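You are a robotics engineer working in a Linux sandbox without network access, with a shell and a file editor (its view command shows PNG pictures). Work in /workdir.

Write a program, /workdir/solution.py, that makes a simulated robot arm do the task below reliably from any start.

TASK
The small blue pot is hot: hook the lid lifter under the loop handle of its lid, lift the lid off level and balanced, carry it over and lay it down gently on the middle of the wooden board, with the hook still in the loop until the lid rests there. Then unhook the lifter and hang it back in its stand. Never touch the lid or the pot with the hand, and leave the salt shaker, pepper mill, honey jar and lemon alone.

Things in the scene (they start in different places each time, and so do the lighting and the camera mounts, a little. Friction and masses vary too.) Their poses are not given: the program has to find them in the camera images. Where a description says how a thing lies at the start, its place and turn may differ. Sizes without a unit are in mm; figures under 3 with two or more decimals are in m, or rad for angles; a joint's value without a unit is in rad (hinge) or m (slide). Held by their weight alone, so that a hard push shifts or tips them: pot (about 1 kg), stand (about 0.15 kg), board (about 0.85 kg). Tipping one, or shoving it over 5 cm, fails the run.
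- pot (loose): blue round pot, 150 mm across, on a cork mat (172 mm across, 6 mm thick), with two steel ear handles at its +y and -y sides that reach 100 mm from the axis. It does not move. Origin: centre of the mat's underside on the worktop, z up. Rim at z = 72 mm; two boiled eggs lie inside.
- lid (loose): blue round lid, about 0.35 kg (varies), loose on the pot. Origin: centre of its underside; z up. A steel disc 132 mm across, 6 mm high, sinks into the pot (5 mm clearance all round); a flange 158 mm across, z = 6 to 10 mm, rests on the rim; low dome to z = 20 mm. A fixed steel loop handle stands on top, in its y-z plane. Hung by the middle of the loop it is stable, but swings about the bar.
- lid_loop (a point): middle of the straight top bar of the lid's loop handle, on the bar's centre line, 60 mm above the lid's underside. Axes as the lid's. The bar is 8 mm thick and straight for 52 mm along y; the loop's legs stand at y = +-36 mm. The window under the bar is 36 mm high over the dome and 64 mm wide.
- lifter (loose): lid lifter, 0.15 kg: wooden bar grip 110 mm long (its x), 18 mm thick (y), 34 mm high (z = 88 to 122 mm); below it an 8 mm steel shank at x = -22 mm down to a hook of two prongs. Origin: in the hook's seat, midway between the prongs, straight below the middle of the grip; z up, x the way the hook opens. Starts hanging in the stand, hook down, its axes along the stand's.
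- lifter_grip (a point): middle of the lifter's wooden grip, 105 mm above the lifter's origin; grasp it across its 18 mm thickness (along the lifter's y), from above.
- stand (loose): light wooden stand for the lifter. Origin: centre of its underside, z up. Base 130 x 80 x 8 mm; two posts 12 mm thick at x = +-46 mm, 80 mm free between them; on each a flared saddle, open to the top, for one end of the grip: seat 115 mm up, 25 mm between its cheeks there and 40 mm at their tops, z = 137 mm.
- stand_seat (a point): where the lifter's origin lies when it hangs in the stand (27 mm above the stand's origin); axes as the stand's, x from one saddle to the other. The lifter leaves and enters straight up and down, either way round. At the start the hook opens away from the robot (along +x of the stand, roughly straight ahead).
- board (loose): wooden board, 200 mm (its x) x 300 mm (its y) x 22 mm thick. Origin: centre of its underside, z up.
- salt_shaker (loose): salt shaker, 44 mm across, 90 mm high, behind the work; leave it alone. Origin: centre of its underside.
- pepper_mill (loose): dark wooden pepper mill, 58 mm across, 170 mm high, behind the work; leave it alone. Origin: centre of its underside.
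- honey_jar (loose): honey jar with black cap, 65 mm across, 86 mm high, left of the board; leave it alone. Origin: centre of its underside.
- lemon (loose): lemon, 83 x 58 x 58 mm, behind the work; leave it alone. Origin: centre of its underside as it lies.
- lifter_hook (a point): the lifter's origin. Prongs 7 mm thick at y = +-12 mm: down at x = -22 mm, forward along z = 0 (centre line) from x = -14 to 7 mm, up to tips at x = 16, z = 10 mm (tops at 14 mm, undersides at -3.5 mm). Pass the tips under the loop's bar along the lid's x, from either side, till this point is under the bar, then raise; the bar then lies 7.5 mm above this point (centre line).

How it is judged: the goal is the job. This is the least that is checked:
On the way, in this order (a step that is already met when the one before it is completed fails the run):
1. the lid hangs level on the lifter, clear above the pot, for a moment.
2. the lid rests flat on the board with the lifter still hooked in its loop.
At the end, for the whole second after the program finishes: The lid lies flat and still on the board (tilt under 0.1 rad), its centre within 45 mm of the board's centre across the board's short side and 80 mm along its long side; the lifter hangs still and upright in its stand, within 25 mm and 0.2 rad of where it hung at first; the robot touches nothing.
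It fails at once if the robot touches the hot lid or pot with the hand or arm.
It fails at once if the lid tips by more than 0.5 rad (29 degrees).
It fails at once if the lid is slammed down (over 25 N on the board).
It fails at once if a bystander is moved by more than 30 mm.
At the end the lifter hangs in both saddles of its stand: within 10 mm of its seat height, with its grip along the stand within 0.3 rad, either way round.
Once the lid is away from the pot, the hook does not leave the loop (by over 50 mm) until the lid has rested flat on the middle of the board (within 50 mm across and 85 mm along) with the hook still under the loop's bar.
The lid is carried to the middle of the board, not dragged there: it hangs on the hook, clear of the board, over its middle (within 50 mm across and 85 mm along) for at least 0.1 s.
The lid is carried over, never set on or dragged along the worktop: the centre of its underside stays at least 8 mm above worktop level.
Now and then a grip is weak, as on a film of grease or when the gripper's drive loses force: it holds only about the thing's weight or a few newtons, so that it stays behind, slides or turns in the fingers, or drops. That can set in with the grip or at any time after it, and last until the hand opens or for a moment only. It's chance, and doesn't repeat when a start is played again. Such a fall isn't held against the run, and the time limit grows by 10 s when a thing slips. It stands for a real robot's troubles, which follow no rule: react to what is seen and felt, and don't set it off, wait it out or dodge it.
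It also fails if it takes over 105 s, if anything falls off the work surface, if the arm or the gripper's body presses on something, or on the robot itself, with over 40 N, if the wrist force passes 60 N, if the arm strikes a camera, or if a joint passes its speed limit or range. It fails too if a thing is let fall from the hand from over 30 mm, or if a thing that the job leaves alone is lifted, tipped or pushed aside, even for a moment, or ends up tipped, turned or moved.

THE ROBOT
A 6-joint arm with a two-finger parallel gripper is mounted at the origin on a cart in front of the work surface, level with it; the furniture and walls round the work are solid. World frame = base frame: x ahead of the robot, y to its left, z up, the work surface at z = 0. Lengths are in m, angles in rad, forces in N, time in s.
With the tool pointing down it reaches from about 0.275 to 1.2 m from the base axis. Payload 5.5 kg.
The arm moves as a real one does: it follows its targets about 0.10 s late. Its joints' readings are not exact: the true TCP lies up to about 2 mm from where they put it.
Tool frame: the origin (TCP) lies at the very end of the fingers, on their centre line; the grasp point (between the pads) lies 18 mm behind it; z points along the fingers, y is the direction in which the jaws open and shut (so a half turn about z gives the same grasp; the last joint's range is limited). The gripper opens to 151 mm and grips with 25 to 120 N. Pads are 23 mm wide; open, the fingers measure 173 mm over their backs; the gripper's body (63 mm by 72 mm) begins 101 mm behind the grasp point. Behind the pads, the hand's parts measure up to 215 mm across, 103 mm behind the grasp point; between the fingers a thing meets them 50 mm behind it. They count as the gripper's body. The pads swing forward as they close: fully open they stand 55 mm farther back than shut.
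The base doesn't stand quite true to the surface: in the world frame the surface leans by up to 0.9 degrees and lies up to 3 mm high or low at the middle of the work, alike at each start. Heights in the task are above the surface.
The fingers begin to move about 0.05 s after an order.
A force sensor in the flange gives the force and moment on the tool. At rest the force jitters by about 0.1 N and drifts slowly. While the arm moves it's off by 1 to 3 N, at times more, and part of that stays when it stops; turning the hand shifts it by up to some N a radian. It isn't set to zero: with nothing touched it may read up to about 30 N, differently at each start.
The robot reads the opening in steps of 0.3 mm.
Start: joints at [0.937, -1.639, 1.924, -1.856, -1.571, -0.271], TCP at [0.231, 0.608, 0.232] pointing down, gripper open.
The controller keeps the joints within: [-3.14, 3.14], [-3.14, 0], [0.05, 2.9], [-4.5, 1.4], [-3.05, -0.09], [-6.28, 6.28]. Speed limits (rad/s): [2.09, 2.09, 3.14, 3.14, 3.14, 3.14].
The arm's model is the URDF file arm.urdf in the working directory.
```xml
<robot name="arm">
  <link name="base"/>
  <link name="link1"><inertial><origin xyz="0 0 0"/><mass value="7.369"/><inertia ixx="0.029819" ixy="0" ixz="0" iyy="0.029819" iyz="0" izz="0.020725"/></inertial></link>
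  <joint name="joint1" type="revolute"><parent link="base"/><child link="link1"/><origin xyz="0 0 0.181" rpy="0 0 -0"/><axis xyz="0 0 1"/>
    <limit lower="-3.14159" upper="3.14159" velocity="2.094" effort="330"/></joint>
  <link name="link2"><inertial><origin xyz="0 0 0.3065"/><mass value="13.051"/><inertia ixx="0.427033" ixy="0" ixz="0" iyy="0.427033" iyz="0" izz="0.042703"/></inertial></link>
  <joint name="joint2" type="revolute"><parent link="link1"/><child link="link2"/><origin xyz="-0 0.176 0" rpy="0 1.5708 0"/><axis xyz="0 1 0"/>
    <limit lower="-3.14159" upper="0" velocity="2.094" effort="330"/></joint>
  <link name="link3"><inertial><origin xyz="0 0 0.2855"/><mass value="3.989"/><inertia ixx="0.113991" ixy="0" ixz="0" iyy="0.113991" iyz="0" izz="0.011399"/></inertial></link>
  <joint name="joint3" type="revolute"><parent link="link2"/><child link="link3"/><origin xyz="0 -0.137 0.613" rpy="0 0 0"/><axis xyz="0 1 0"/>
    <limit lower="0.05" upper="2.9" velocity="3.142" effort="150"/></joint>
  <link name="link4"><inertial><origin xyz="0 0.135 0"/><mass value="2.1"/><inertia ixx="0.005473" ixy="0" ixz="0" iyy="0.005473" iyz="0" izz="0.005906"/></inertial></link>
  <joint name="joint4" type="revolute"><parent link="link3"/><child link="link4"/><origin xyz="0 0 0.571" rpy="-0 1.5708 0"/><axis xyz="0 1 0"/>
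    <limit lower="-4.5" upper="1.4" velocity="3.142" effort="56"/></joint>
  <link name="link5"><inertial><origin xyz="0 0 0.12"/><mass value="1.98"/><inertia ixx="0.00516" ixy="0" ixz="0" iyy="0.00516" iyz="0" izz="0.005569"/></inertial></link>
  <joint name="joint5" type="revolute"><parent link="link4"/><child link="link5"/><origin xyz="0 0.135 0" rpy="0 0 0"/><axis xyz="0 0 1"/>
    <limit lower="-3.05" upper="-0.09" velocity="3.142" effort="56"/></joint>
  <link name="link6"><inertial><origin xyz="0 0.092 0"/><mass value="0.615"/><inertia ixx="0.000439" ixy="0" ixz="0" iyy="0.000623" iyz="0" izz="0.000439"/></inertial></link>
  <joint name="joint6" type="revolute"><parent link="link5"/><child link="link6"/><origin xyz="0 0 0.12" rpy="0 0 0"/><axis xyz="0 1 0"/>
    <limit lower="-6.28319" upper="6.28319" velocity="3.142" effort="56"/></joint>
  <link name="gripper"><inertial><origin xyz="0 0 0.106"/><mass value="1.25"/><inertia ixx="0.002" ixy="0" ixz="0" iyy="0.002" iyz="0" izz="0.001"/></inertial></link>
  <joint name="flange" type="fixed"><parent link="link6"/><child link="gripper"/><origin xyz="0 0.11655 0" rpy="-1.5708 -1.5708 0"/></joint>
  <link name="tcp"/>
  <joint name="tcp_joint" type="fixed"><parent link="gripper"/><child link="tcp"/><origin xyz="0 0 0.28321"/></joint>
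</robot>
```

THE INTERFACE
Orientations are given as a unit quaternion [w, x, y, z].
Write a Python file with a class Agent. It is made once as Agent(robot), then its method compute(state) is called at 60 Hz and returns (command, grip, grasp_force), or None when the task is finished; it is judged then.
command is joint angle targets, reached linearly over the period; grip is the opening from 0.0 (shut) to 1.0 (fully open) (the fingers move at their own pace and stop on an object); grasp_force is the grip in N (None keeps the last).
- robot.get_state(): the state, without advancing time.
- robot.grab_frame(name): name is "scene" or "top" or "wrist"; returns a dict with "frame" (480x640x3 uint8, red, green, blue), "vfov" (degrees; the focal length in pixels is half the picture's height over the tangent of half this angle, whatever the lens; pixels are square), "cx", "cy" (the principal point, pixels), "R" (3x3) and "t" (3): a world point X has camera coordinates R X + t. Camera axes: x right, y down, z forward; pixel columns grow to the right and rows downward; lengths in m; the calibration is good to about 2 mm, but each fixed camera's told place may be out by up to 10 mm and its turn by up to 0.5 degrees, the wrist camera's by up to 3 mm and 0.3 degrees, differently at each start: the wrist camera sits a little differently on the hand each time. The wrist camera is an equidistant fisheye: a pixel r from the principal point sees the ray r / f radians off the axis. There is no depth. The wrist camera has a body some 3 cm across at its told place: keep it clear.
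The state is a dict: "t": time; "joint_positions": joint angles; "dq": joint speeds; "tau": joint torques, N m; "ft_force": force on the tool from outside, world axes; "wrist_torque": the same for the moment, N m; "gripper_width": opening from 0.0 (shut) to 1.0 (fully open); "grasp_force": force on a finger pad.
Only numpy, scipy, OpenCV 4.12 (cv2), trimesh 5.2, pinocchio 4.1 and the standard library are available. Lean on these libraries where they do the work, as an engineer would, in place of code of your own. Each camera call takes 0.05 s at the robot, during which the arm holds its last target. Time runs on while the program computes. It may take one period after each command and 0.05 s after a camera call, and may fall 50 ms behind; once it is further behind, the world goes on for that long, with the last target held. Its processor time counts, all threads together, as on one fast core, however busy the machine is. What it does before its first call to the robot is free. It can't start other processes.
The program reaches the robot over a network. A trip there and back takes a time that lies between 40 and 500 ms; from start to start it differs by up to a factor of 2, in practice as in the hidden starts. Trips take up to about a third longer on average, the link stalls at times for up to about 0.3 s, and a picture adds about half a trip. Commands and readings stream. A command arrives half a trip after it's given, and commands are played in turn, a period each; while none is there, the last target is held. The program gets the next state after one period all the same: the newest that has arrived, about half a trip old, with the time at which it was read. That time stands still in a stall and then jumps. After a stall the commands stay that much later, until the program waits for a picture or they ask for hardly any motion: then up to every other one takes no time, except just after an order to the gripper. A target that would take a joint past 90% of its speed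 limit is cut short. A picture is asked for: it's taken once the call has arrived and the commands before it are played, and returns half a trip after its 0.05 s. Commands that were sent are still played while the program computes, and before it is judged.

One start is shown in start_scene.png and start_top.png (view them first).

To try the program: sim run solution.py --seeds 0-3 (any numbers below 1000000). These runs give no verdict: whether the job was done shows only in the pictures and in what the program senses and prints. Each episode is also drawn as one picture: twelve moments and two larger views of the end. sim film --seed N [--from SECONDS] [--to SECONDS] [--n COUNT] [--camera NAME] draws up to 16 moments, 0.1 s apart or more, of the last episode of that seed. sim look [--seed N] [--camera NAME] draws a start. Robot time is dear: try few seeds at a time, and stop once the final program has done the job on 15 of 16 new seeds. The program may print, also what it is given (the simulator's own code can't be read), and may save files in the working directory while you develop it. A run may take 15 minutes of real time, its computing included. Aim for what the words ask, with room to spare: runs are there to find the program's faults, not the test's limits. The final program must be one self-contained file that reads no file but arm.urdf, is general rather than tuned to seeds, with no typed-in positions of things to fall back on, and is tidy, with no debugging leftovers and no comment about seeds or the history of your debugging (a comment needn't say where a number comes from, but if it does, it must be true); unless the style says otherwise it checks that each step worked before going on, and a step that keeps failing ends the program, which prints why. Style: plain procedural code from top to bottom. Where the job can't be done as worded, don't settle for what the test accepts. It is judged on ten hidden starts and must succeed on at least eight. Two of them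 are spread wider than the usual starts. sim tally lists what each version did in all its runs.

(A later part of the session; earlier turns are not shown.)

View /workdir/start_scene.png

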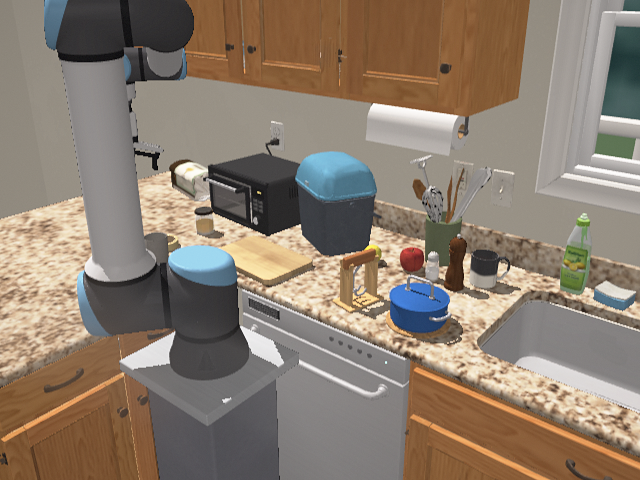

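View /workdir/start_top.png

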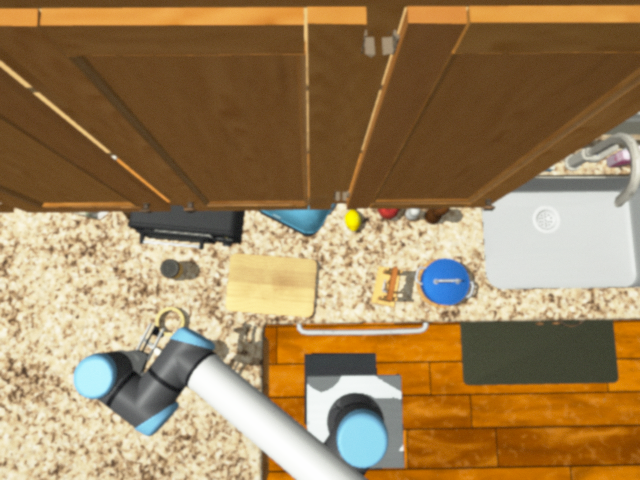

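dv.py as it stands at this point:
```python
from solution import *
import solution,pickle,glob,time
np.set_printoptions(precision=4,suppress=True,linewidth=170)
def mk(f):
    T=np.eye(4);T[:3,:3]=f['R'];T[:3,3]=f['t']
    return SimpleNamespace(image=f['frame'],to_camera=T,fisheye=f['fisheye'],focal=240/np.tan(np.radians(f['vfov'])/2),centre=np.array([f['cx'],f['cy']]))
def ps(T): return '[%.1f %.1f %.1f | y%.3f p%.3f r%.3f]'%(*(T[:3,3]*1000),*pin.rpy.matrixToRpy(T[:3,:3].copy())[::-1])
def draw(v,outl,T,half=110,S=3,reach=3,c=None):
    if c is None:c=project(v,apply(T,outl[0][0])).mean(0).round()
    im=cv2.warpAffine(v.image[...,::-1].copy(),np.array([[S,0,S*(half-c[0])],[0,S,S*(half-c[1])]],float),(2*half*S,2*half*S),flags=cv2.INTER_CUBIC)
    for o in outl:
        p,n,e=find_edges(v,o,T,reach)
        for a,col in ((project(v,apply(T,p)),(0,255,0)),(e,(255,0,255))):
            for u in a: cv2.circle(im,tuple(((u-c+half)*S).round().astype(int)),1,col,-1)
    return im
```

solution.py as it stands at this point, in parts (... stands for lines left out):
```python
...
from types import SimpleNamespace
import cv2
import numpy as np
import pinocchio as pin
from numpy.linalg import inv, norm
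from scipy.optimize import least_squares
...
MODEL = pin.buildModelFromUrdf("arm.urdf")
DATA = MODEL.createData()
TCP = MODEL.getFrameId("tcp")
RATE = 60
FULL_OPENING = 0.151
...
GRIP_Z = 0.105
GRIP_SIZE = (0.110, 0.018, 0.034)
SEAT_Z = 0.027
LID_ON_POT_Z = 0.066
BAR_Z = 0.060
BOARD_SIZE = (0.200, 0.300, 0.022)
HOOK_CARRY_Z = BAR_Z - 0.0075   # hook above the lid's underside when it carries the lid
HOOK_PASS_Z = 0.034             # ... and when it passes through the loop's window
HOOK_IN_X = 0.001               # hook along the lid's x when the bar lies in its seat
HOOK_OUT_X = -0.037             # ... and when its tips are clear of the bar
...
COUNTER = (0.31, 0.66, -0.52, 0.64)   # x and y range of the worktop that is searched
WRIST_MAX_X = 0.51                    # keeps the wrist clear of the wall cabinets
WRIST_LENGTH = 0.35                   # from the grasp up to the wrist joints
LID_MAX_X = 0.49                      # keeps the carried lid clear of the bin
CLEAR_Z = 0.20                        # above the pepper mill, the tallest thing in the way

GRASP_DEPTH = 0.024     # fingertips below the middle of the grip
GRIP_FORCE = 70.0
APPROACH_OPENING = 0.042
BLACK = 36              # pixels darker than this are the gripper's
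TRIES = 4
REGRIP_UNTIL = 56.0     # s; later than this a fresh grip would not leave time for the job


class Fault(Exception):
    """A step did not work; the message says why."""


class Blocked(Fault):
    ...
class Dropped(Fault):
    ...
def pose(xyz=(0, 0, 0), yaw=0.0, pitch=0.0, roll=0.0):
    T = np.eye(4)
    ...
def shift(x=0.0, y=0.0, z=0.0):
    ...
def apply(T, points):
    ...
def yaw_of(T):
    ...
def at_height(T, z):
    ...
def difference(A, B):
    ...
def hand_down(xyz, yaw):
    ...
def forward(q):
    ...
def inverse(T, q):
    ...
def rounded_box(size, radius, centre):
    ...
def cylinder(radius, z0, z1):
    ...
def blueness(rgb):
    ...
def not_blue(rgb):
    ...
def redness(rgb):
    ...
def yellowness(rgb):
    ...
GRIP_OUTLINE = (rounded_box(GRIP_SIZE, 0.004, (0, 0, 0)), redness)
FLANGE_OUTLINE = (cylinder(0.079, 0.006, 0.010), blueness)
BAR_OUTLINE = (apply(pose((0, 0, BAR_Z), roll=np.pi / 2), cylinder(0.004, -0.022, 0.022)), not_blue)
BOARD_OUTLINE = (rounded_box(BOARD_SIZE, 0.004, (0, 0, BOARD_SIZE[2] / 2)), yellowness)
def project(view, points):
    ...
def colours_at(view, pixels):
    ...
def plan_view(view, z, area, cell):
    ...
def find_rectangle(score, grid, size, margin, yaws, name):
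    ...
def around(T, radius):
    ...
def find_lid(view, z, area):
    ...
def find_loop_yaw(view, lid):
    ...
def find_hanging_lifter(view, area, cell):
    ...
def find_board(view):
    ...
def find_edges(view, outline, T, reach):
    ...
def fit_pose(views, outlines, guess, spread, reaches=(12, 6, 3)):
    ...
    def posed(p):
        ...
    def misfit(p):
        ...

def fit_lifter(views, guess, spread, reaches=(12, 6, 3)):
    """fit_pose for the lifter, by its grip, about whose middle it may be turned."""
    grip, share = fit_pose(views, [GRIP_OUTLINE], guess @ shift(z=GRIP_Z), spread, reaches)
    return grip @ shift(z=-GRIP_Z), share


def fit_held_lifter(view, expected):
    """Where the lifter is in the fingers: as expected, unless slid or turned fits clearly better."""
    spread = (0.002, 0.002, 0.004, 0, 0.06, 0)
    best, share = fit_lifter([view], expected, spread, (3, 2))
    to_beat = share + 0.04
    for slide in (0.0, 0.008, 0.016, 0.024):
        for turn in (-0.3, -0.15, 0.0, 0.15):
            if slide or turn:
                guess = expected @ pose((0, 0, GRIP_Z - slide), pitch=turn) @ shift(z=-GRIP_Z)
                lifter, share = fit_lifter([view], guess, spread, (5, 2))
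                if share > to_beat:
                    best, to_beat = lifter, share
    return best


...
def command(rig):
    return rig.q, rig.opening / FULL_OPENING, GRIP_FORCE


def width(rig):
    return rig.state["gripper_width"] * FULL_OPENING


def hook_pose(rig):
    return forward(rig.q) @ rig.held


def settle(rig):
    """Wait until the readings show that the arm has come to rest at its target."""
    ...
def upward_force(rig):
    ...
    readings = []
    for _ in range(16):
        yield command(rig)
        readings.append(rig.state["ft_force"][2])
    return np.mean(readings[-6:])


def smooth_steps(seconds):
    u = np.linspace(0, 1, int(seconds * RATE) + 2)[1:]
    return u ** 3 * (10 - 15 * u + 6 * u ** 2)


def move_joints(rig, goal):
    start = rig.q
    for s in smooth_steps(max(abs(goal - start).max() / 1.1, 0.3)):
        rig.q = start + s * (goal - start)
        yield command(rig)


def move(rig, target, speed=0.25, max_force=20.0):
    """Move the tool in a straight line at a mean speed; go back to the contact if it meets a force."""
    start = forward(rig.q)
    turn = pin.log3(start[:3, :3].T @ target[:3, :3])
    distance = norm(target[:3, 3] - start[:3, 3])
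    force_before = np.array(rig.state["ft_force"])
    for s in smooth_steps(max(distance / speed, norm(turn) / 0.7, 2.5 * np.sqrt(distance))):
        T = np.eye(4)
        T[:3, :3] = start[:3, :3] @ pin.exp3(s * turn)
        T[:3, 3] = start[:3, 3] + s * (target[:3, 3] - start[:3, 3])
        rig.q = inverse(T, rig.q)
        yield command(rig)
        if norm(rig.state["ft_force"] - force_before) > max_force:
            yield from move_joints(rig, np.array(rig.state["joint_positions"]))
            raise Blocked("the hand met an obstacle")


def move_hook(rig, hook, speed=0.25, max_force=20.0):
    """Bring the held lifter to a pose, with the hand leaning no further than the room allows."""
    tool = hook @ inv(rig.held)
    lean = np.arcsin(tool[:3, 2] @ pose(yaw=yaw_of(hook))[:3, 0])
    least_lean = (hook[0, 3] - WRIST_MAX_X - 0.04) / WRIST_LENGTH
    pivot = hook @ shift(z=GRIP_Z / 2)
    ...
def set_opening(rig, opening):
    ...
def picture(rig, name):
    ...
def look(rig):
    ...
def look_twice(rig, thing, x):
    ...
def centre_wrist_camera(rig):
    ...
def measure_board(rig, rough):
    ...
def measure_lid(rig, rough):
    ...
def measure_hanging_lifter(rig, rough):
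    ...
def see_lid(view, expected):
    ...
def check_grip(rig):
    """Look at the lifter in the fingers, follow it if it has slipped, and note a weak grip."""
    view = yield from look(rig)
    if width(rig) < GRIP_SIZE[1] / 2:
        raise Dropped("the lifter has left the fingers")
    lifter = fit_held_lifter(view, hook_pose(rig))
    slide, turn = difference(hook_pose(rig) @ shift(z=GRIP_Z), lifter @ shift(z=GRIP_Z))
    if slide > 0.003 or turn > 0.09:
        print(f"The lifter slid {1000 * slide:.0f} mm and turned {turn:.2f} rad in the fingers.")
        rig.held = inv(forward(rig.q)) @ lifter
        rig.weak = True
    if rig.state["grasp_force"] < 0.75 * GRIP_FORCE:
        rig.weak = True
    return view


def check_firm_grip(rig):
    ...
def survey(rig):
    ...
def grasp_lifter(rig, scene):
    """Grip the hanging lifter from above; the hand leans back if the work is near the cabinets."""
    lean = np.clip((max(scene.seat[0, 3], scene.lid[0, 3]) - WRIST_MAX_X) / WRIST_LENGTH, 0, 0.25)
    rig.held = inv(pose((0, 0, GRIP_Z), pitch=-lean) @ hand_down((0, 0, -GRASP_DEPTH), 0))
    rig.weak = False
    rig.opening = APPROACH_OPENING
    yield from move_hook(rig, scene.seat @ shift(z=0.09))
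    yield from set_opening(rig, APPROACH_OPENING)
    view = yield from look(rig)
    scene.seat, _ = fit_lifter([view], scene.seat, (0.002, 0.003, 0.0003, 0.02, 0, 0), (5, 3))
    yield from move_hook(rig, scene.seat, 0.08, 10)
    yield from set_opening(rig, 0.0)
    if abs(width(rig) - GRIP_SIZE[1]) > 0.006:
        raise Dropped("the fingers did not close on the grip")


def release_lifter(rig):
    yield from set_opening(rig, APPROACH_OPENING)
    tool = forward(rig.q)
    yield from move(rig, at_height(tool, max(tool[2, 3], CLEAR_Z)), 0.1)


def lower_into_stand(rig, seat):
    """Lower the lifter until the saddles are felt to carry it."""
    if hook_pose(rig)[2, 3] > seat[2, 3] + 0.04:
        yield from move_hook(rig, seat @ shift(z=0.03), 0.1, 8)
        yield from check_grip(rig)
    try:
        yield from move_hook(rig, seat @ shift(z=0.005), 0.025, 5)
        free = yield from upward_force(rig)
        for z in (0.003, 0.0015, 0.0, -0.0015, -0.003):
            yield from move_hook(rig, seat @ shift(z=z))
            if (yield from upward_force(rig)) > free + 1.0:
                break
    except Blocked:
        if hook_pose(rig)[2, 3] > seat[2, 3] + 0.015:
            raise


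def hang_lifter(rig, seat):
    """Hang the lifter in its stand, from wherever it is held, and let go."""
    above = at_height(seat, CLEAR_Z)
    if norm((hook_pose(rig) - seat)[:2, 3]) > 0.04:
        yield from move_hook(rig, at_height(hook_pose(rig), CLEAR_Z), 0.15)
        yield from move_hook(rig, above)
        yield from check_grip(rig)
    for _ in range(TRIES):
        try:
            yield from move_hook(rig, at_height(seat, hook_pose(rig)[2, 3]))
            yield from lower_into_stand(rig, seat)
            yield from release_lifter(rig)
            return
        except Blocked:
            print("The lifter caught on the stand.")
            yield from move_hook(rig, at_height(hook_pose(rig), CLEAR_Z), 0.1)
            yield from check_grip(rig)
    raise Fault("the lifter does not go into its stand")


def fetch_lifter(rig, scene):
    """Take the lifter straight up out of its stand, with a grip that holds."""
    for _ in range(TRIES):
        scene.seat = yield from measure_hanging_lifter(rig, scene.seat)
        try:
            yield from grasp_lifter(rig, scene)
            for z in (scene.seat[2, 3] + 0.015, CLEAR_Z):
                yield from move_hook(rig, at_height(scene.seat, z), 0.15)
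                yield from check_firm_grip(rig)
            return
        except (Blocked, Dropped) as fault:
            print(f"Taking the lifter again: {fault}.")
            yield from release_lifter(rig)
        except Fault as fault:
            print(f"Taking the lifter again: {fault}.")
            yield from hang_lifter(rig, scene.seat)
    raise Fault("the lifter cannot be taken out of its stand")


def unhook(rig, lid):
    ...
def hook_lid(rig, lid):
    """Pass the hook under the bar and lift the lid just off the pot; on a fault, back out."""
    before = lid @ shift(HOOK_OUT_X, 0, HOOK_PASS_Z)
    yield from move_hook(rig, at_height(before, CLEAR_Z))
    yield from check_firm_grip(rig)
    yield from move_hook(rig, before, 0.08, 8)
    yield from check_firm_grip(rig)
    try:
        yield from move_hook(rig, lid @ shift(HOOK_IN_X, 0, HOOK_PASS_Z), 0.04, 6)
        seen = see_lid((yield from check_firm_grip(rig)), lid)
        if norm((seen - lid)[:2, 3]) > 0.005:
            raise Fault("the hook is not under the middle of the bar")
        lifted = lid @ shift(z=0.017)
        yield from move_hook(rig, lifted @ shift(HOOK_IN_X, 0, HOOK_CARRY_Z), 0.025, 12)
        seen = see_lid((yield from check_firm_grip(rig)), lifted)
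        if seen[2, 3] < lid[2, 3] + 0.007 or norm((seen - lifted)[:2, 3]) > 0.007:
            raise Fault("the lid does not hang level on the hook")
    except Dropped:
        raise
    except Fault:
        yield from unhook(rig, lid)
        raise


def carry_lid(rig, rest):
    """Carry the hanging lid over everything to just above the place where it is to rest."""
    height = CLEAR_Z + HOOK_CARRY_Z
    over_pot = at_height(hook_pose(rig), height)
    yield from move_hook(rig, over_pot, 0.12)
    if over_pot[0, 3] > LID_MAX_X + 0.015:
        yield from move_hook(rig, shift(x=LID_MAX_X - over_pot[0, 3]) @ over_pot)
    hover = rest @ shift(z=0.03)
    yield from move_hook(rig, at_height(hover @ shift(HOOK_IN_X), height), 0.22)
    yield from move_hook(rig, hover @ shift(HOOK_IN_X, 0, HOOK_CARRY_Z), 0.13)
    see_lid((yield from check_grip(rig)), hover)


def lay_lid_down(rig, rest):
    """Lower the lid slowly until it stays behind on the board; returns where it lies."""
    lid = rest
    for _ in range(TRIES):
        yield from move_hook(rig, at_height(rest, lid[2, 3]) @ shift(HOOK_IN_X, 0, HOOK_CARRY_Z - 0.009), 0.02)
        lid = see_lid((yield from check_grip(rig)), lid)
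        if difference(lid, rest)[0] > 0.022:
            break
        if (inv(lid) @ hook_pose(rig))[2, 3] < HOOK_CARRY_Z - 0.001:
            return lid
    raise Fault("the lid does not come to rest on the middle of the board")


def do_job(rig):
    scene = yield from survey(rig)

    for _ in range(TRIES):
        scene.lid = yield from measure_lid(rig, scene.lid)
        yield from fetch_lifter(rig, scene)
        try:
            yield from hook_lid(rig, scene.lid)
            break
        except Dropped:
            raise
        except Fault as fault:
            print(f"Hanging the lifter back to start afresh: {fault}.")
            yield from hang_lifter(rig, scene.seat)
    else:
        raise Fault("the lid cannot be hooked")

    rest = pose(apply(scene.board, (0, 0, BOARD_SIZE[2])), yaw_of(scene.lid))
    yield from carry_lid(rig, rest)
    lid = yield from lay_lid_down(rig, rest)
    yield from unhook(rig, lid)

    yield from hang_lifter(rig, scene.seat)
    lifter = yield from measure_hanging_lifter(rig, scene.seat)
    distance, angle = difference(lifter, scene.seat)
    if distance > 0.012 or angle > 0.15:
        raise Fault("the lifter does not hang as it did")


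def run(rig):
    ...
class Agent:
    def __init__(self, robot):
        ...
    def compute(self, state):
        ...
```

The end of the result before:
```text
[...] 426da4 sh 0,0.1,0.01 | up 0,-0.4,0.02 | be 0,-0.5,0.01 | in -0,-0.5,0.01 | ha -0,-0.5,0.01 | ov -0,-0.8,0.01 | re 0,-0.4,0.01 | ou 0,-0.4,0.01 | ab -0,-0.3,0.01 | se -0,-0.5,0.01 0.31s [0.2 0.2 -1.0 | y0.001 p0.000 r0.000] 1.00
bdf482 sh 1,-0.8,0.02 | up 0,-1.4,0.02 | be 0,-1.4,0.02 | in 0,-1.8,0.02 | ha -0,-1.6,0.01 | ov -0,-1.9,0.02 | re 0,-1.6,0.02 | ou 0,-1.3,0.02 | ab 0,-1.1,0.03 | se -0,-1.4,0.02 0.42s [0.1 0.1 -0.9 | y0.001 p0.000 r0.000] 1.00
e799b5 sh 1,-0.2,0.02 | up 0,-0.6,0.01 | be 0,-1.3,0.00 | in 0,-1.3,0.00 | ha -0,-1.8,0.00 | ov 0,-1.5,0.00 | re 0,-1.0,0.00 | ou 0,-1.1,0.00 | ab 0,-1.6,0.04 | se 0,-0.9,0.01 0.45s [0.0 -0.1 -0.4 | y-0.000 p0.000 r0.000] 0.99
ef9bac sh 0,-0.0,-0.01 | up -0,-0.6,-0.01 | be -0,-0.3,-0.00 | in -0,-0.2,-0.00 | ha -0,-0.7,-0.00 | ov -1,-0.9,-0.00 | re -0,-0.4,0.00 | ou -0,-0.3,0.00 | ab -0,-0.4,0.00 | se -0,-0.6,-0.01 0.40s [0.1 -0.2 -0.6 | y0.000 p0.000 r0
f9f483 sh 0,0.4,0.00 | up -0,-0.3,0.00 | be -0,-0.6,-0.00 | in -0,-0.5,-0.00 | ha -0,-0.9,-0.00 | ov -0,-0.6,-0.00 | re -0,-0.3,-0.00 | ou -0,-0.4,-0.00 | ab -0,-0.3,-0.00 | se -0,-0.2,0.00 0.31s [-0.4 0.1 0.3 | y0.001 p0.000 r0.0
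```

```bash
cd /workdir; python3 - <<'E'
s=open('part2.py').read()
s=s.replace("slide > 0.003","slide > 0.004")
s=s.replace('''        except (Blocked, Dropped) as fault:
            print(f"Taking the lifter again: {fault}.")
            yield from release_lifter(rig)
        except Fault as fault:
            print(f"Taking the lifter again: {fault}.")
            yield from hang_lifter(rig, scene.seat)
''','''        except Fault as fault:
            print(f"Taking the lifter again: {fault}.")
            if holding(rig):
                yield from hang_lifter(rig, scene.seat)
            else:
                yield from release_lifter(rig)
''')
s=s.replace('''def hook_pose(rig):''','''def holding(rig):
    return abs(width(rig) - GRIP_SIZE[1]) < 0.006


def hook_pose(rig):''')
s=s.replace('''    if width(rig) < GRIP_SIZE[1] / 2:''','''    if not holding(rig):''').replace('''    if abs(width(rig) - GRIP_SIZE[1]) > 0.006:
        raise Dropped(''','''    if not holding(rig):
        raise Fault(''')
open('part2.py','w').write(s)
E
cat part1.py part2.py > solution.py; cat solution.py tail.py > dev.py; sim run dev.py --seeds 10,24 2>&1 | cut -c1-140
```

```text
seed 10: ran (48.08 s, 1.52 s of it while the program computed)
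  peaks (forces smoothed over 0.04 s; joint_speed as a share of its limit): {'wrist_N': 7.93, 'joint_speed': 0.65}
  printed:
      4.7 measure_board [472.3 326.5 -1.3 | y-0.058 p0.000 r0.000] F [ 8.2 24.4 16.3] pad 0
      8.2 measure_lid [500.2 -128.7 64.1 | y-0.213 p0.000 r0.000] F [ 8.  24.3 16. ] pad 0
      10.9 measure_hanging_lifter [555.9 -329.9 28.3 | y0.339 p-0.000 r0.000] F [ 9.  24.3 16. ] pad 0
      14.1 grasp_lifter  F [ 9.  24.3 20.4] pad 70
      16.4 fetch_lifter  F [ 9.5 24.4 14.4] pad 70
         lid [0.1 -0.4 0.2 | y0.000 p0.000 r0.000]
         lid [-0.3 -0.2 -3.8 | y0.000 p0.000 r0.000]
      23.5 hook_lid  F [ 7.7 23.7 11.3] pad 70
         lid [-2.9 9.4 -5.7 | y0.000 p0.000 r0.000]
      28.4 carry_lid  F [ 7.8 23.9 11.7] pad 70
         lid [-1.2 10.4 -4.0 | y0.000 p0.000 r0.000]
      30.8 lay_lid_down [473.3 336.9 16.7 | y-0.213 p0.000 r0.000] F [ 7.5 23.8 14.6] pad 71
         lid [0.6 0.3 -0.2 | y0.000 p0.000 r0.000]
      33.1 unhook [473.9 337.1 16.5 | y-0.213 p0.000 r0.000] F [ 7.5 23.7 14.4] pad 71
      42.9 lower_into_stand  F [ 7.5 25.4 21.7] pad 72
      46.3 measure_hanging_lifter [556.3 -330.3 28.3 | y0.340 p-0.000 r0.000] F [ 9.1 23.9 16.2] pad 0
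    Done: the lid lies on the board and the lifter hangs in its stand.
    d/r_eca79c.pkl
seed 24: ran (76.88 s, 2.04 s of it while the program computed)
  peaks (forces smoothed over 0.04 s; joint_speed as a share of its limit): {'wrist_N': 9.0, 'joint_speed': 0.65}
  printed:
      4.7 measure_board [443.3 308.9 -1.0 | y0.044 p-0.000 r0.000] F [-0.4 -6.6  7.3] pad 0
      8.5 measure_lid [427.8 -242.8 64.2 | y0.365 p-0.000 r0.000] F [-0.1 -6.6  6.9] pad 0
      11.5 measure_hanging_lifter [505.2 -20.6 26.9 | y-0.416 p0.000 r0.000] F [-1.2 -7.   7.3] pad 0
      14.6 grasp_lifter  F [-1.4 -6.6 11.9] pad 70
      16.9 fetch_lifter  F [-1.1 -7.   5.5] pad 70
    The lifter slid 4 mm and turned 0.05 rad in the fingers.
         lid [-0.8 -0.2 -1.3 | y0.000 p-0.000 r0.000]
      24.1 unhook [427.1 -243.3 62.9 | y0.365 p-0.000 r0.000] F [ 0.8 -6.1  5.5] pad 70
    Hanging the lifter back to start afresh: the grip is weak.
      33.2 lower_into_stand  F [-2.9 -6.4 10.4] pad 70
      37.1 measure_lid [427.6 -242.8 64.1 | y0.366 p-0.000 r0.000] F [ 0.5 -7.2  7. ] pad 0
      40.1 measure_hanging_lifter [505.0 -20.8 26.7 | y-0.413 p0.000 r0.000] F [-1.2 -6.9  7. ] pad 0
      43.3 grasp_lifter  F [-1.  -6.5 12. ] pad 70
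      45.6 fetch_lifter  F [-1.1 -6.8  5.2] pad 70
         lid [0.3 -0.5 -0.3 | y0.000 p-0.000 r0.000]
         lid [0.1 0.0 -3.9 | y0.000 p-0.000 r0.000]
      53.0 hook_lid  F [ 0.8 -6.4  2.5] pad 70
         lid [-0.3 -0.5 -3.9 | y0.000 p0.000 r0.000]
      58.3 carry_lid  F [ 0.9 -6.2  2.5] pad 70
         lid [-0.6 -0.7 -4.5 | y0.000 p0.000 r0.000]
      60.7 lay_lid_down [442.9 308.1 16.6 | y0.366 p-0.000 r0.000] F [ 0.7 -6.5  5.9] pad 71
         lid [0.4 0.2 0.6 | y0.000 p0.000 r0.000]
      62.7 unhook [443.2 308.4 17.1 | y0.366 p-0.000 r0.000] F [ 0.8 -6.4  5.4] pad 71
      71.5 lower_into_stand  F [-3.6 -5.9 14. ] pad 72
      75.0 measure_hanging_lifter [505.2 -21.4 26.5 | y-0.410 p0.000 r0.000] F [-1.  -6.5  6.5] pad 0
    Done: the lid lies on the board and the lifter hangs in its stand.
    d/r_0b88fe.pkl
seed 10 drawn, picture: /workdir/pics/film_20_10.png
seed 24 drawn, picture: /workdir/pics/film_20_24.png
2 run
```

```bash
cd /workdir; python3 -c "
from dv import *
V,L=pickle.load(open('d/r_eca79c.pkl','rb'))
p=None
for st,c in L:
    if 24.8<st['t']<27.3 and st['t']!=p:
        J=pin.computeFrameJacobian(MODEL,DATA,st['joint_positions'],TCP,pin.LOCAL_WORLD_ALIGNED);print('%.2f:%.2f'%(st['t'],(J@st['dq'])[1]),end=' ');p=st['t']
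print()
import collections
for n in glob.glob('d/r_*'):
    _,L=pickle.load(open(n,'rb'));t=np.array([s['t'] for s,c in L]);r=[];k=0
    for i in range(1,len(t)):
        if t[i]==t[i-1]:k+=1
        else:
            if k>3:r.append((round(float(t[i]),1),k))
            k=0
    print(r)
V,L=pickle.load(open('d/r_0b88fe.pkl','rb'))
H=[v for v in V if hasattr(v,'fit')]
for v in H: print('%.1f'%v.t,ps(inv(v.lifter@shift(z=GRIP_Z))@v.fit@shift(z=GRIP_Z)))
cv2.imwrite('m.png',np.hstack([draw(v,[GRIP_OUTLINE],v.fit@shift(z=GRIP_Z),half=110,S=4,c=np.array([310,270]))[:,280:600] for v in H[:6]]))
"
```

View /workdir/m.png

```text
24.81:-0.00 24.82:-0.00 24.84:-0.00 24.86:-0.00 24.88:-0.00 24.88:-0.00 24.90:-0.00 24.93:0.00 24.94:-0.00 24.96:-0.00 24.98:-0.00 24.99:-0.00 25.01:0.00 25.02:0.00 25.04:0.00 25.06:0.00 25.07:0.00 25.09:0.01 25.11:0.01 25.12:0.01 25.12:0.01 25.16:0.02 25.18:0.02 25.18:0.02 25.20:0.03 25.22:0.03 25.23:0.04 25.25:0.05 25.26:0.05 25.27:0.06 25.31:0.07 25.32:0.07 25.34:0.08 25.36:0.09 25.37:0.09 25.38:0.10 25.41:0.12 25.42:0.12 25.43:0.13 25.46:0.15 25.48:0.16 25.49:0.17 25.51:0.18 25.52:0.19 25.54:0.20 25.56:0.21 25.57:0.22 25.59:0.23 25.61:0.24 25.62:0.25 25.64:0.26 25.68:0.28 25.69:0.29 25.70:0.29 25.73:0.30 25.74:0.31 25.75:0.32 25.77:0.33 25.78:0.33 25.81:0.34 25.82:0.35 25.84:0.35 25.86:0.36 25.88:0.37 25.88:0.37 25.90:0.38 25.93:0.38 25.93:0.39 25.95:0.39 25.97:0.39 25.99:0.40 26.01:0.40 26.02:0.40 26.02:0.40 26.04:0.41 26.07:0.41 26.09:0.41 26.11:0.41 26.12:0.41 26.14:0.41 26.16:0.41 26.18:0.40 26.19:0.40 26.21:0.40 26.23:0.40 26.24:0.40 26.25:0.39 26.27:0.39 26.43:0.24 26.44:0.18 26.46:0.13 26.47:0.11 26.49:0.06 26.51:0.04 26.52:0.05 26.54:0.09 26.55:0.11 26.56:0.14 26.57:0.18 26.61:0.24 26.62:0.25 26.63:0.26 26.65:0.26 26.67:0.26 26.69:0.26 26.70:0.25 26.73:0.24 26.74:0.24 26.76:0.23 26.77:0.22 26.79:0.21 26.81:0.20 26.82:0.20 26.84:0.18 26.86:0.17 26.87:0.16 26.89:0.15 26.90:0.14 26.92:0.14 26.93:0.13 26.95:0.11 26.96:0.11 26.98:0.10 27.01:0.09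 27.02:0.08 27.04:0.07 27.06:0.06 27.07:0.06 27.08:0.05 27.11:0.04 27.12:0.03 27.13:0.03 27.15:0.02 27.18:0.02 27.18:0.02 27.20:0.01 27.21:0.01 27.23:0.01 27.26:0.00 27.27:0.00 27.29:0.00 
[(9.7, 6), (16.9, 8), (19.1, 10), (25.2, 7), (30.9, 14), (32.6, 4), (34.6, 6), (37.8, 11)]
[(2.9, 9), (31.5, 6), (32.7, 8)]
[(39.5, 4)]
[(15.7, 6), (34.1, 7), (37.4, 13)]
[(26.9, 8), (40.0, 6)]
[(7.4, 5)]
[(17.2, 4), (21.0, 7)]
[(9.7, 6)]
[(2.4, 13), (11.2, 12), (17.8, 7), (26.2, 10), (40.0, 8)]
[(1.4, 8), (11.6, 14), (12.0, 4), (15.3, 4), (27.9, 4)]
[(1.1, 6), (5.7, 7), (13.1, 7), (26.4, 7), (32.8, 6)]
[]
[(1.2, 13), (12.4, 8), (17.2, 8), (26.1, 6), (31.0, 6)]
[(4.2, 12), (16.1, 5), (34.1, 13), (37.5, 12), (40.3, 7)]
[(21.3, 12), (49.5, 13)]
[(1.1, 7), (5.7, 7), (13.1, 8), (26.4, 8), (32.8, 6)]
15.2 [0.6 -0.3 -2.0 | y0.000 p0.013 r0.000]
16.9 [0.4 -0.2 -1.8 | y0.000 p-0.025 r0.000]
18.9 [0.8 -0.2 -3.1 | y0.000 p0.016 r0.000]
20.7 [0.7 -0.1 -2.7 | y0.000 p0.016 r0.000]
22.4 [1.0 -0.2 -4.1 | y0.000 p0.055 r0.000]
24.1 [-0.3 0.0 1.0 | y0.000 p-0.033 r-0.000]
26.9 [-0.4 -0.1 1.1 | y0.000 p-0.052 r0.000]
28.9 [-0.5 -0.1 1.6 | y0.000 p-0.039 r0.000]
43.9 [0.5 -0.3 -1.7 | y0.000 p0.008 r0.000]
45.6 [0.3 -0.3 -1.6 | y0.000 p-0.027 r0.000]
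47.5 [0.8 -0.2 -3.0 | y0.000 p0.013 r0.000]
49.5 [0.7 -0.1 -2.4 | y0.000 p0.016 r0.000]
51.1 [0.7 -0.2 -2.6 | y0.000 p0.017 r-0.000]
53.0 [0.5 0.1 -2.6 | y0.000 p0.010 r0.000]
58.3 [0.3 -0.3 -2.3 | y0.000 p0.005 r0.000]
60.7 [0.5 -0.3 -2.0 | y0.000 p0.012 r0.000]
62.7 [0.7 -0.3 -2.2 | y0.000 p0.014 r0.000]
65.8 [0.4 -0.3 -1.8 | y0.000 p-0.027 r-0.000]
67.8 [0.5 -0.3 -1.6 | y0.000 p0.006 r-0.000]
```

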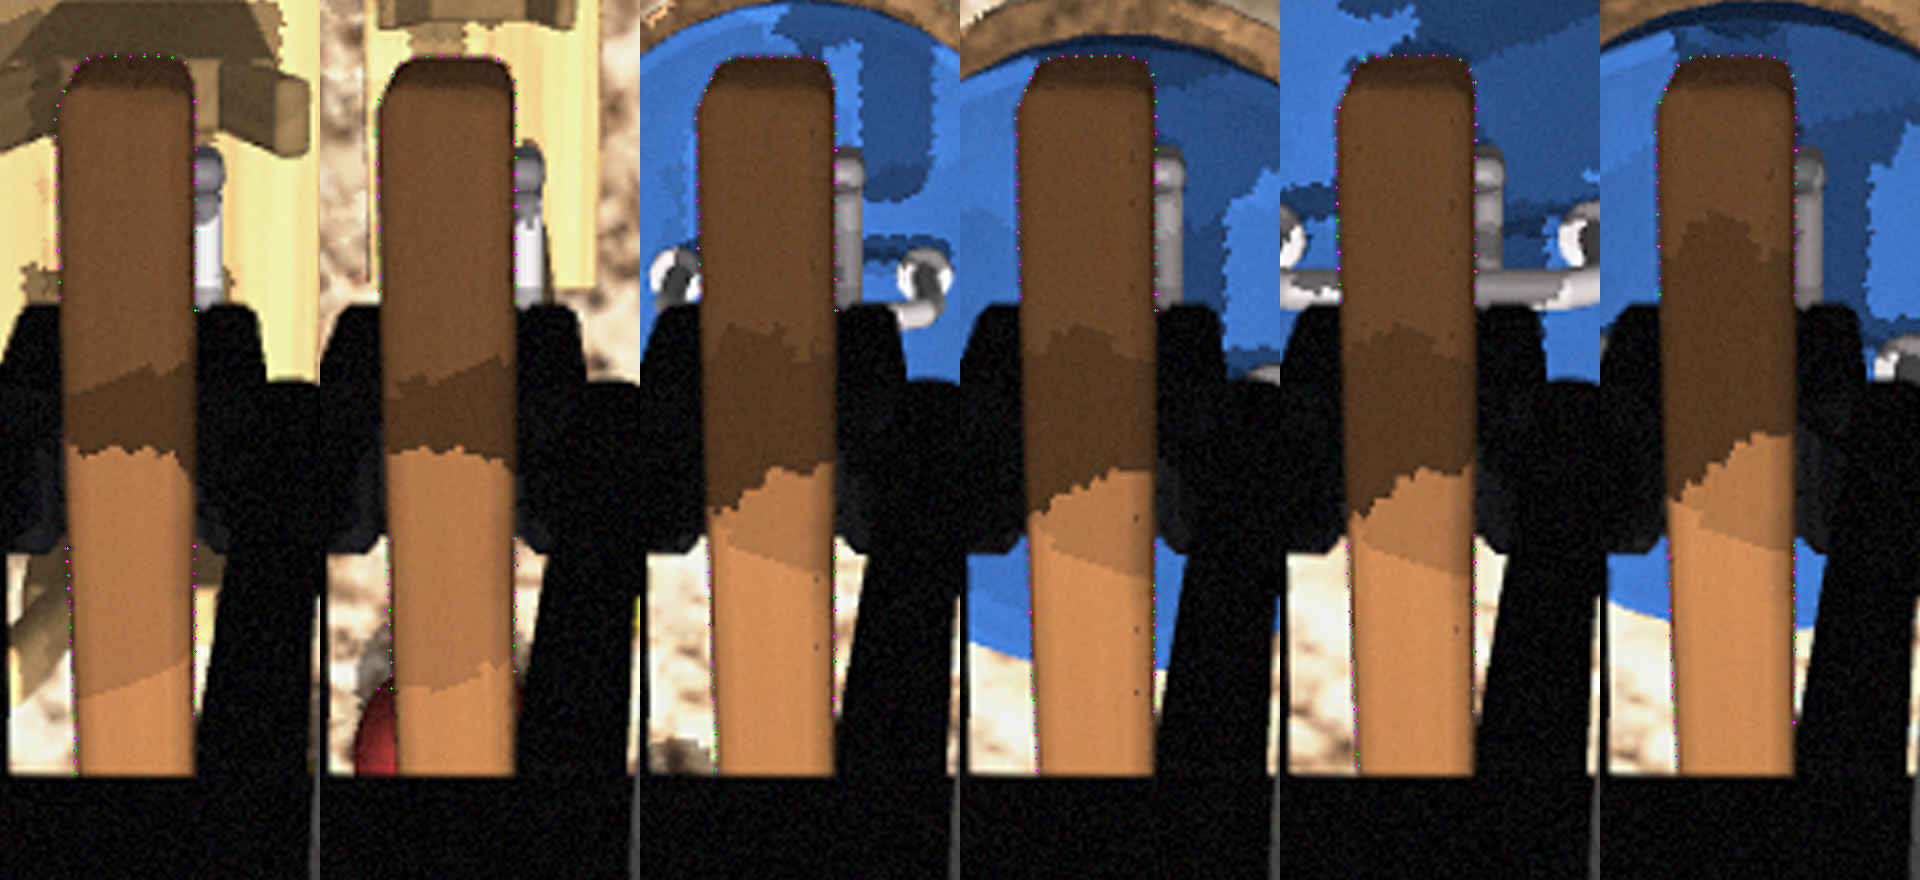

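```bash
cd /workdir; python3 - <<'E'
s=open('part1.py').read()
a=s.index('def fit_held_lifter')
s=s[:a]+'''def find_slip(view, expected):
    """The pose to which the lifter has slid or turned in the fingers, or None if it has not."""
    loose = (0.002, 0.002, 0.004, 0, 0.06, 0)
    lifter, share = fit_lifter([view], expected, (0.001, 0.002, 0.001, 0, 0.012, 0), (4, 2))
    slide, turn = difference(expected @ shift(z=GRIP_Z), lifter @ shift(z=GRIP_Z))
    slipped = None
    if slide > 0.003 or turn > 0.045:
        slipped, share = fit_lifter([view], lifter, loose, (4, 2))
    for slide in (0.0, 0.008, 0.016, 0.024):
        for turn in (-0.3, -0.15, 0.0, 0.15):
            guess = expected @ pose((0, 0, GRIP_Z - slide), pitch=turn) @ shift(z=-GRIP_Z)
            lifter, new_share = fit_lifter([view], guess, loose, (5, 2))
            slide_seen, turn_seen = difference(expected @ shift(z=GRIP_Z), lifter @ shift(z=GRIP_Z))
            if new_share > share + (0.04 if slipped is None else 0) and (slide_seen > 0.004 or turn_seen > 0.08):
                slipped, share = lifter, new_share
    return slipped
'''
s=s.replace("APPROACH_OPENING = 0.042\n","APPROACH_OPENING = 0.042\nCARRY_SPEED = 0.16      # slow enough that a stall of the link does not slide the lid along its bar\nACCELERATION = 0.9\n")
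open('part1.py','w').write(s)
s=open('part2.py').read()
a=s.index('    lifter = fit_held_lifter');b=s.index('        rig.held = inv(forward')
s=s[:a]+'''    lifter = find_slip(view, hook_pose(rig))
    if lifter is not None:
        slide, turn = difference(hook_pose(rig) @ shift(z=GRIP_Z), lifter @ shift(z=GRIP_Z))
        print(f"The lifter slid {1000 * slide:.0f} mm and turned {turn:.2f} rad in the fingers.")
'''+s[b:]
a=s.index('def smooth_steps');b=s.index('def move(rig')
s=s[:a]+'''def smooth_steps(cruise_time, ramp_time):
    """Progress from 0 to 1, a value per period, at an even pace with smooth ramps."""
    pace = np.convolve(np.ones(int(cruise_time * RATE) + 1), np.hanning(int(ramp_time * RATE) + 3)[1:-1])
    return np.cumsum(pace) / pace.sum()


def move_joints(rig, goal):
    start = rig.q
    angle = abs(goal - start).max()
    for s in smooth_steps(angle / 1.4, min(0.25 + angle, 0.9)):
        rig.q = start + s * (goal - start)
        yield command(rig)


'''+s[b:]
s=s.replace("in a straight line at a mean speed; go back","in a straight line; go back")
s=s.replace('''    for s in smooth_steps(max(distance / speed, norm(turn) / 0.7, 2.5 * np.sqrt(distance))):
''','''    cruise_time = max(distance / speed, norm(turn) / 0.9, np.sqrt(2 * distance / ACCELERATION), 0.01)
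    for s in smooth_steps(cruise_time, max(2 * distance / cruise_time / ACCELERATION, norm(turn), 0.2)):
''')
s=s.replace("speed=0.25, max_force","speed=0.3, max_force")
s=s.replace("over_pot, 0.12)","over_pot, CARRY_SPEED)").replace("@ over_pot)\n","@ over_pot, CARRY_SPEED)\n").replace("height), 0.22)","height), CARRY_SPEED)").replace("HOOK_CARRY_Z), 0.13)","HOOK_CARRY_Z), CARRY_SPEED)")
s=s.replace("HOOK_CARRY_Z - 0.009), 0.02)","HOOK_CARRY_Z - 0.009), 0.025)").replace("CLEAR_Z), 0.15)","CLEAR_Z), 0.2)").replace("z), 0.15)","z), 0.2)")
s=s.replace("shift(z=0.03), 0.1, 8)","shift(z=0.03), 0.12, 8)").replace("before, 0.08, 8","before, 0.1, 8").replace("scene.seat, 0.08, 10","scene.seat, 0.1, 10").replace("CLEAR_Z)), 0.1)","CLEAR_Z)), 0.15)")
open('part2.py','w').write(s)
s=open('tail.py').read().replace('fit_held_lifter','find_slip')
open('tail.py','w').write(s)
E
cat part1.py part2.py > solution.py; cat > t6.py <<'E'
from dv import *
for n in sorted(glob.glob('d/r_*')):
  V,L=pickle.load(open(n,'rb'))
  o=[];first=None
  for v in V:
    if hasattr(v,'tag') and v.tag not in('open','shut'):
      tool=forward(v.q)
      if first is None:first=inv(tool)@v.lifter
      e=tool@first;G=shift(z=GRIP_Z)
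      T,s=fit_lifter([v],e,(0.001, 0.002, 0.001, 0, 0.012, 0), (4, 2));a,b=difference(e@G,T@G)
      r=find_slip(v,e)
      o.append('%.1f/%.2f'%(a*1e3,b)+('' if r is None else ' SLIP'+ps(inv(e@G)@r@G)))
  if o:print(n[4:10],' '.join(o))
E
python3 t6.py
```

```text
0896f9 0.6/0.00 0.4/0.00 0.6/0.00 1.1/0.00 1.2/0.00 0.6/0.00 0.7/0.00 0.3/0.00 0.5/0.00
0b88fe 1.0/0.00 0.9/0.00 2.0/0.00 1.8/0.00 1.9/0.00 1.7/0.00 0.7/0.00 1.1/0.00 0.6/0.00 0.9/0.00 1.9/0.00 1.7/0.00 1.8/0.00 1.9/0.00 1.3/0.00 1.1/0.00 1.2/0.00 0.9/0.00 1.0/0.00
11d78f 0.3/0.00 0.8/0.00 0.8/0.00 3.5/0.00 SLIP[-0.4 -0.1 -3.9 | y0.000 p-0.007 r0.000] 3.2/0.00 SLIP[-0.5 -0.3 -3.4 | y0.000 p-0.004 r0.000] 2.8/0.00 2.6/0.00 3.0/0.00 SLIP[-0.3 -0.1 -3.1 | y0.000 p-0.000 r0.000]
20b327 0.5/0.00 0.3/0.00 0.3/0.00 0.6/0.00 0.6/0.00 0.3/0.00 0.6/0.00 0.8/0.00 0.8/0.00
2176ea 0.4/0.00 0.6/0.00 0.5/0.00 0.6/0.00 0.7/0.00 0.5/0.00 0.6/0.00 0.6/0.00 1.0/0.00
2938b6 0.8/0.00 0.6/0.00 0.5/0.00 1.3/0.00 1.3/0.00 0.8/0.00 0.8/0.00 1.1/0.00 1.1/0.00
32f8f9 1.2/0.00 1.2/0.00 1.1/0.00 1.7/0.00 1.4/0.00 0.9/0.00 1.2/0.00 1.5/0.00 1.3/0.00
38df87 0.2/0.00 0.6/0.00 0.5/0.00 0.9/0.00 0.9/0.00 0.4/0.00 0.5/0.00 0.6/0.00 0.3/0.00
426da4 0.7/0.00 0.6/0.00 0.5/0.00 0.8/0.00 0.8/0.00 0.5/0.00 0.5/0.00 0.5/0.00 0.7/0.00
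bdf482 1.4/0.01 1.7/0.01 1.0/0.00 1.3/0.00 1.9/0.00 1.6/0.01 1.6/0.01 1.3/0.01 1.6/0.01
e799b5 0.5/0.00 1.1/0.00 0.9/0.00 1.6/0.00 1.2/0.00 0.7/0.00 0.9/0.00 0.8/0.00 0.7/0.00
eca79c 0.5/0.00 0.8/0.00 0.9/0.00 1.0/0.00 1.0/0.00 1.3/0.00 1.2/0.00 0.8/0.00 1.2/0.00 0.9/0.00 0.7/0.00
ef9bac 0.4/0.00 0.3/0.00 0.3/0.00 0.8/0.00 1.0/0.00 0.4/0.00 0.3/0.00 0.4/0.00 0.4/0.00
f9f483 0.5/0.00 0.6/0.00 0.6/0.00 0.9/0.00 0.9/0.00 0.5/0.00 0.5/0.00 0.6/0.00 0.5/0.00
```

```bash
cd /workdir; cat > inj.py <<'E'

_cmd=command;_loose=[0];_done=set();_count={}
def command(rig):
    q,g,f=_cmd(rig)
    if _loose[0]>0:
        _loose[0]-=1;g=0.0186/FULL_OPENING
    return q,g,f
_mh=move_hook
import sys as _sys
def move_hook(rig,hook,*a):
    who=_sys._getframe(1).f_code.co_name;_count[who]=_count.get(who,0)+1
    key=(who,_count[who])
    for i,c in enumerate(_mh(rig,hook,*a)):
        if key in PLAN and i==PLAN[key][0]:_loose[0]=PLAN[key][1];print('INJECT',key,rig.state['t'])
        yield c
    _loose[0]=0
E
(cat solution.py tail.py inj.py; echo "PLAN={('fetch_lifter',1):(0,22),('hook_lid',4):(58,30),('carry_lid',2):(40,4)}") > inj1.py
(cat solution.py tail.py inj.py; echo "PLAN={('hook_lid',1):(20,4),('hang_lifter',5):(30,5)}") > inj2.py
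sim run inj1.py --seeds 40 | cut -c1-140;  sim run inj2.py --seeds 41 | cut -c1-140
```

```text
seed 40: ran (35.75 s, 0.91 s of it while the program computed)
  peaks (forces smoothed over 0.04 s; joint_speed as a share of its limit): {'wrist_N': 9.91, 'joint_speed': 0.44}
  printed:
      5.2 measure_board [461.7 258.6 -1.1 | y-0.078 p0.000 r0.000] F [-3.1  1.7  5.2] pad 0
      9.4 measure_lid [509.3 -314.1 63.8 | y-0.234 p0.000 r0.000] F [-3.5  1.7  5. ] pad 0
      12.6 measure_hanging_lifter [431.1 -102.3 25.8 | y-0.327 p0.000 r0.000] F [-3.4  1.9  4.7] pad 0
      15.7 grasp_lifter  F [-3.7  2.2 10.4] pad 70
    INJECT ('fetch_lifter', 1) 15.675
    The lifter slid 14 mm and turned 0.02 rad in the fingers.
    Taking the lifter again: the grip is weak.
      17.3 lower_into_stand  F [-3.4  2.   3.3] pad 70
      20.8 measure_hanging_lifter [431.4 -103.0 25.8 | y-0.326 p0.000 r0.000] F [-3.6  1.9  4.8] pad 0
      24.0 grasp_lifter  F [-3.9  2.  10.5] pad 70
      26.4 fetch_lifter  F [-3.4  1.8  3.2] pad 70
         lid [-0.2 -0.3 -0.6 | y0.000 p0.000 r0.000]
    INJECT ('hook_lid', 4) 33.2833
    Stopped: the lifter has left the fingers.
    d/r_984a9e.pkl
seed 40 drawn, picture: /workdir/pics/film_21_40.png
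1 run
seed 41: ran (92.0 s, 2.24 s of it while the program computed)
  peaks (forces smoothed over 0.04 s; joint_speed as a share of its limit): {'wrist_N': 8.37, 'joint_speed': 0.44}
  printed:
      5.0 measure_board [448.8 385.7 2.3 | y-0.047 p0.000 r0.000] F [-6.4  1.9 13.1] pad 0
      8.3 measure_lid [476.6 103.4 65.9 | y0.141 p-0.000 r0.000] F [-6.   1.6 12.3] pad 0
      12.1 measure_hanging_lifter [554.2 -382.5 32.5 | y0.030 p-0.000 r0.000] F [-6.4  1.4 12.7] pad 0
      15.2 grasp_lifter  F [-6.3  1.8 17.3] pad 70
    The lifter slid 8 mm and turned 0.14 rad in the fingers.
    Taking the lifter again: the grip is weak.
      18.6 lower_into_stand  F [-7.1  2.3 16.8] pad 70
      22.1 measure_hanging_lifter [570.0 -382.2 32.3 | y0.032 p-0.000 r0.000] F [-6.   1.5 12.3] pad 0
      25.3 grasp_lifter  F [-6.4  1.4 16.7] pad 70
      27.7 fetch_lifter  F [-5.7  1.5 10.9] pad 70
    INJECT ('hook_lid', 1) 28.3083
    The lifter slid 13 mm and turned 0.02 rad in the fingers.
    Hanging the lifter back to start afresh: the grip is weak.
      40.6 lower_into_stand  F [-7.7  2.3 16.7] pad 72
      45.4 measure_lid [476.5 103.5 65.9 | y0.132 p-0.000 r0.000] F [-6.5  1.1 12.1] pad 0
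      49.4 measure_hanging_lifter [569.2 -382.0 32.5 | y0.034 p-0.000 r0.000] F [-6.4  1.3 12.3] pad 0
      52.6 grasp_lifter  F [-6.4  1.5 16.2] pad 70
      55.0 fetch_lifter  F [-6.3  1.7 10.7] pad 70
         lid [-0.5 -0.1 0.5 | y0.000 p-0.000 r0.000]
         lid [-0.8 0.3 -4.4 | y0.000 p-0.000 r0.000]
      63.7 hook_lid  F [-6.   1.3  6.7] pad 70
         lid [-0.5 -0.1 -5.0 | y0.000 p-0.000 r0.000]
      68.8 carry_lid  F [-6.1  1.6  7. ] pad 70
    The lifter slid 7 mm and turned 0.09 rad in the fingers.
         lid [-0.6 -0.3 -4.7 | y0.000 p-0.000 r0.000]
      71.2 lay_lid_down [448.3 385.3 19.6 | y0.132 p-0.000 r0.000] F [-5.9  1.5 10.9] pad 71
    The lifter slid 3 mm and turned 0.10 rad in the fingers.
         lid [0.4 0.1 -0.3 | y0.000 p-0.000 r0.000]
         lid [-0.1 0.1 -0.0 | y0.000 p-0.000 r0.000]
      75.0 unhook [448.7 385.6 19.3 | y0.132 p-0.000 r0.000] F [-6.2  1.2 11.1] pad 71
    INJECT ('hang_lifter', 5) 75.8917
    The lifter slid 22 mm and turned 0.02 rad in the fingers.
      86.8 lower_into_stand  F [-6.5  1.7 12.6] pad 74
      90.2 measure_hanging_lifter [568.9 -381.5 32.0 | y0.036 p-0.000 r0.000] F [-6.4  1.5 12.4] pad 0
    Done: the lid lies on the board and the lifter hangs in its stand.
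    d/r_bf38a6.pkl
seed 41 drawn, picture: /workdir/pics/film_22_41.png
1 run
```

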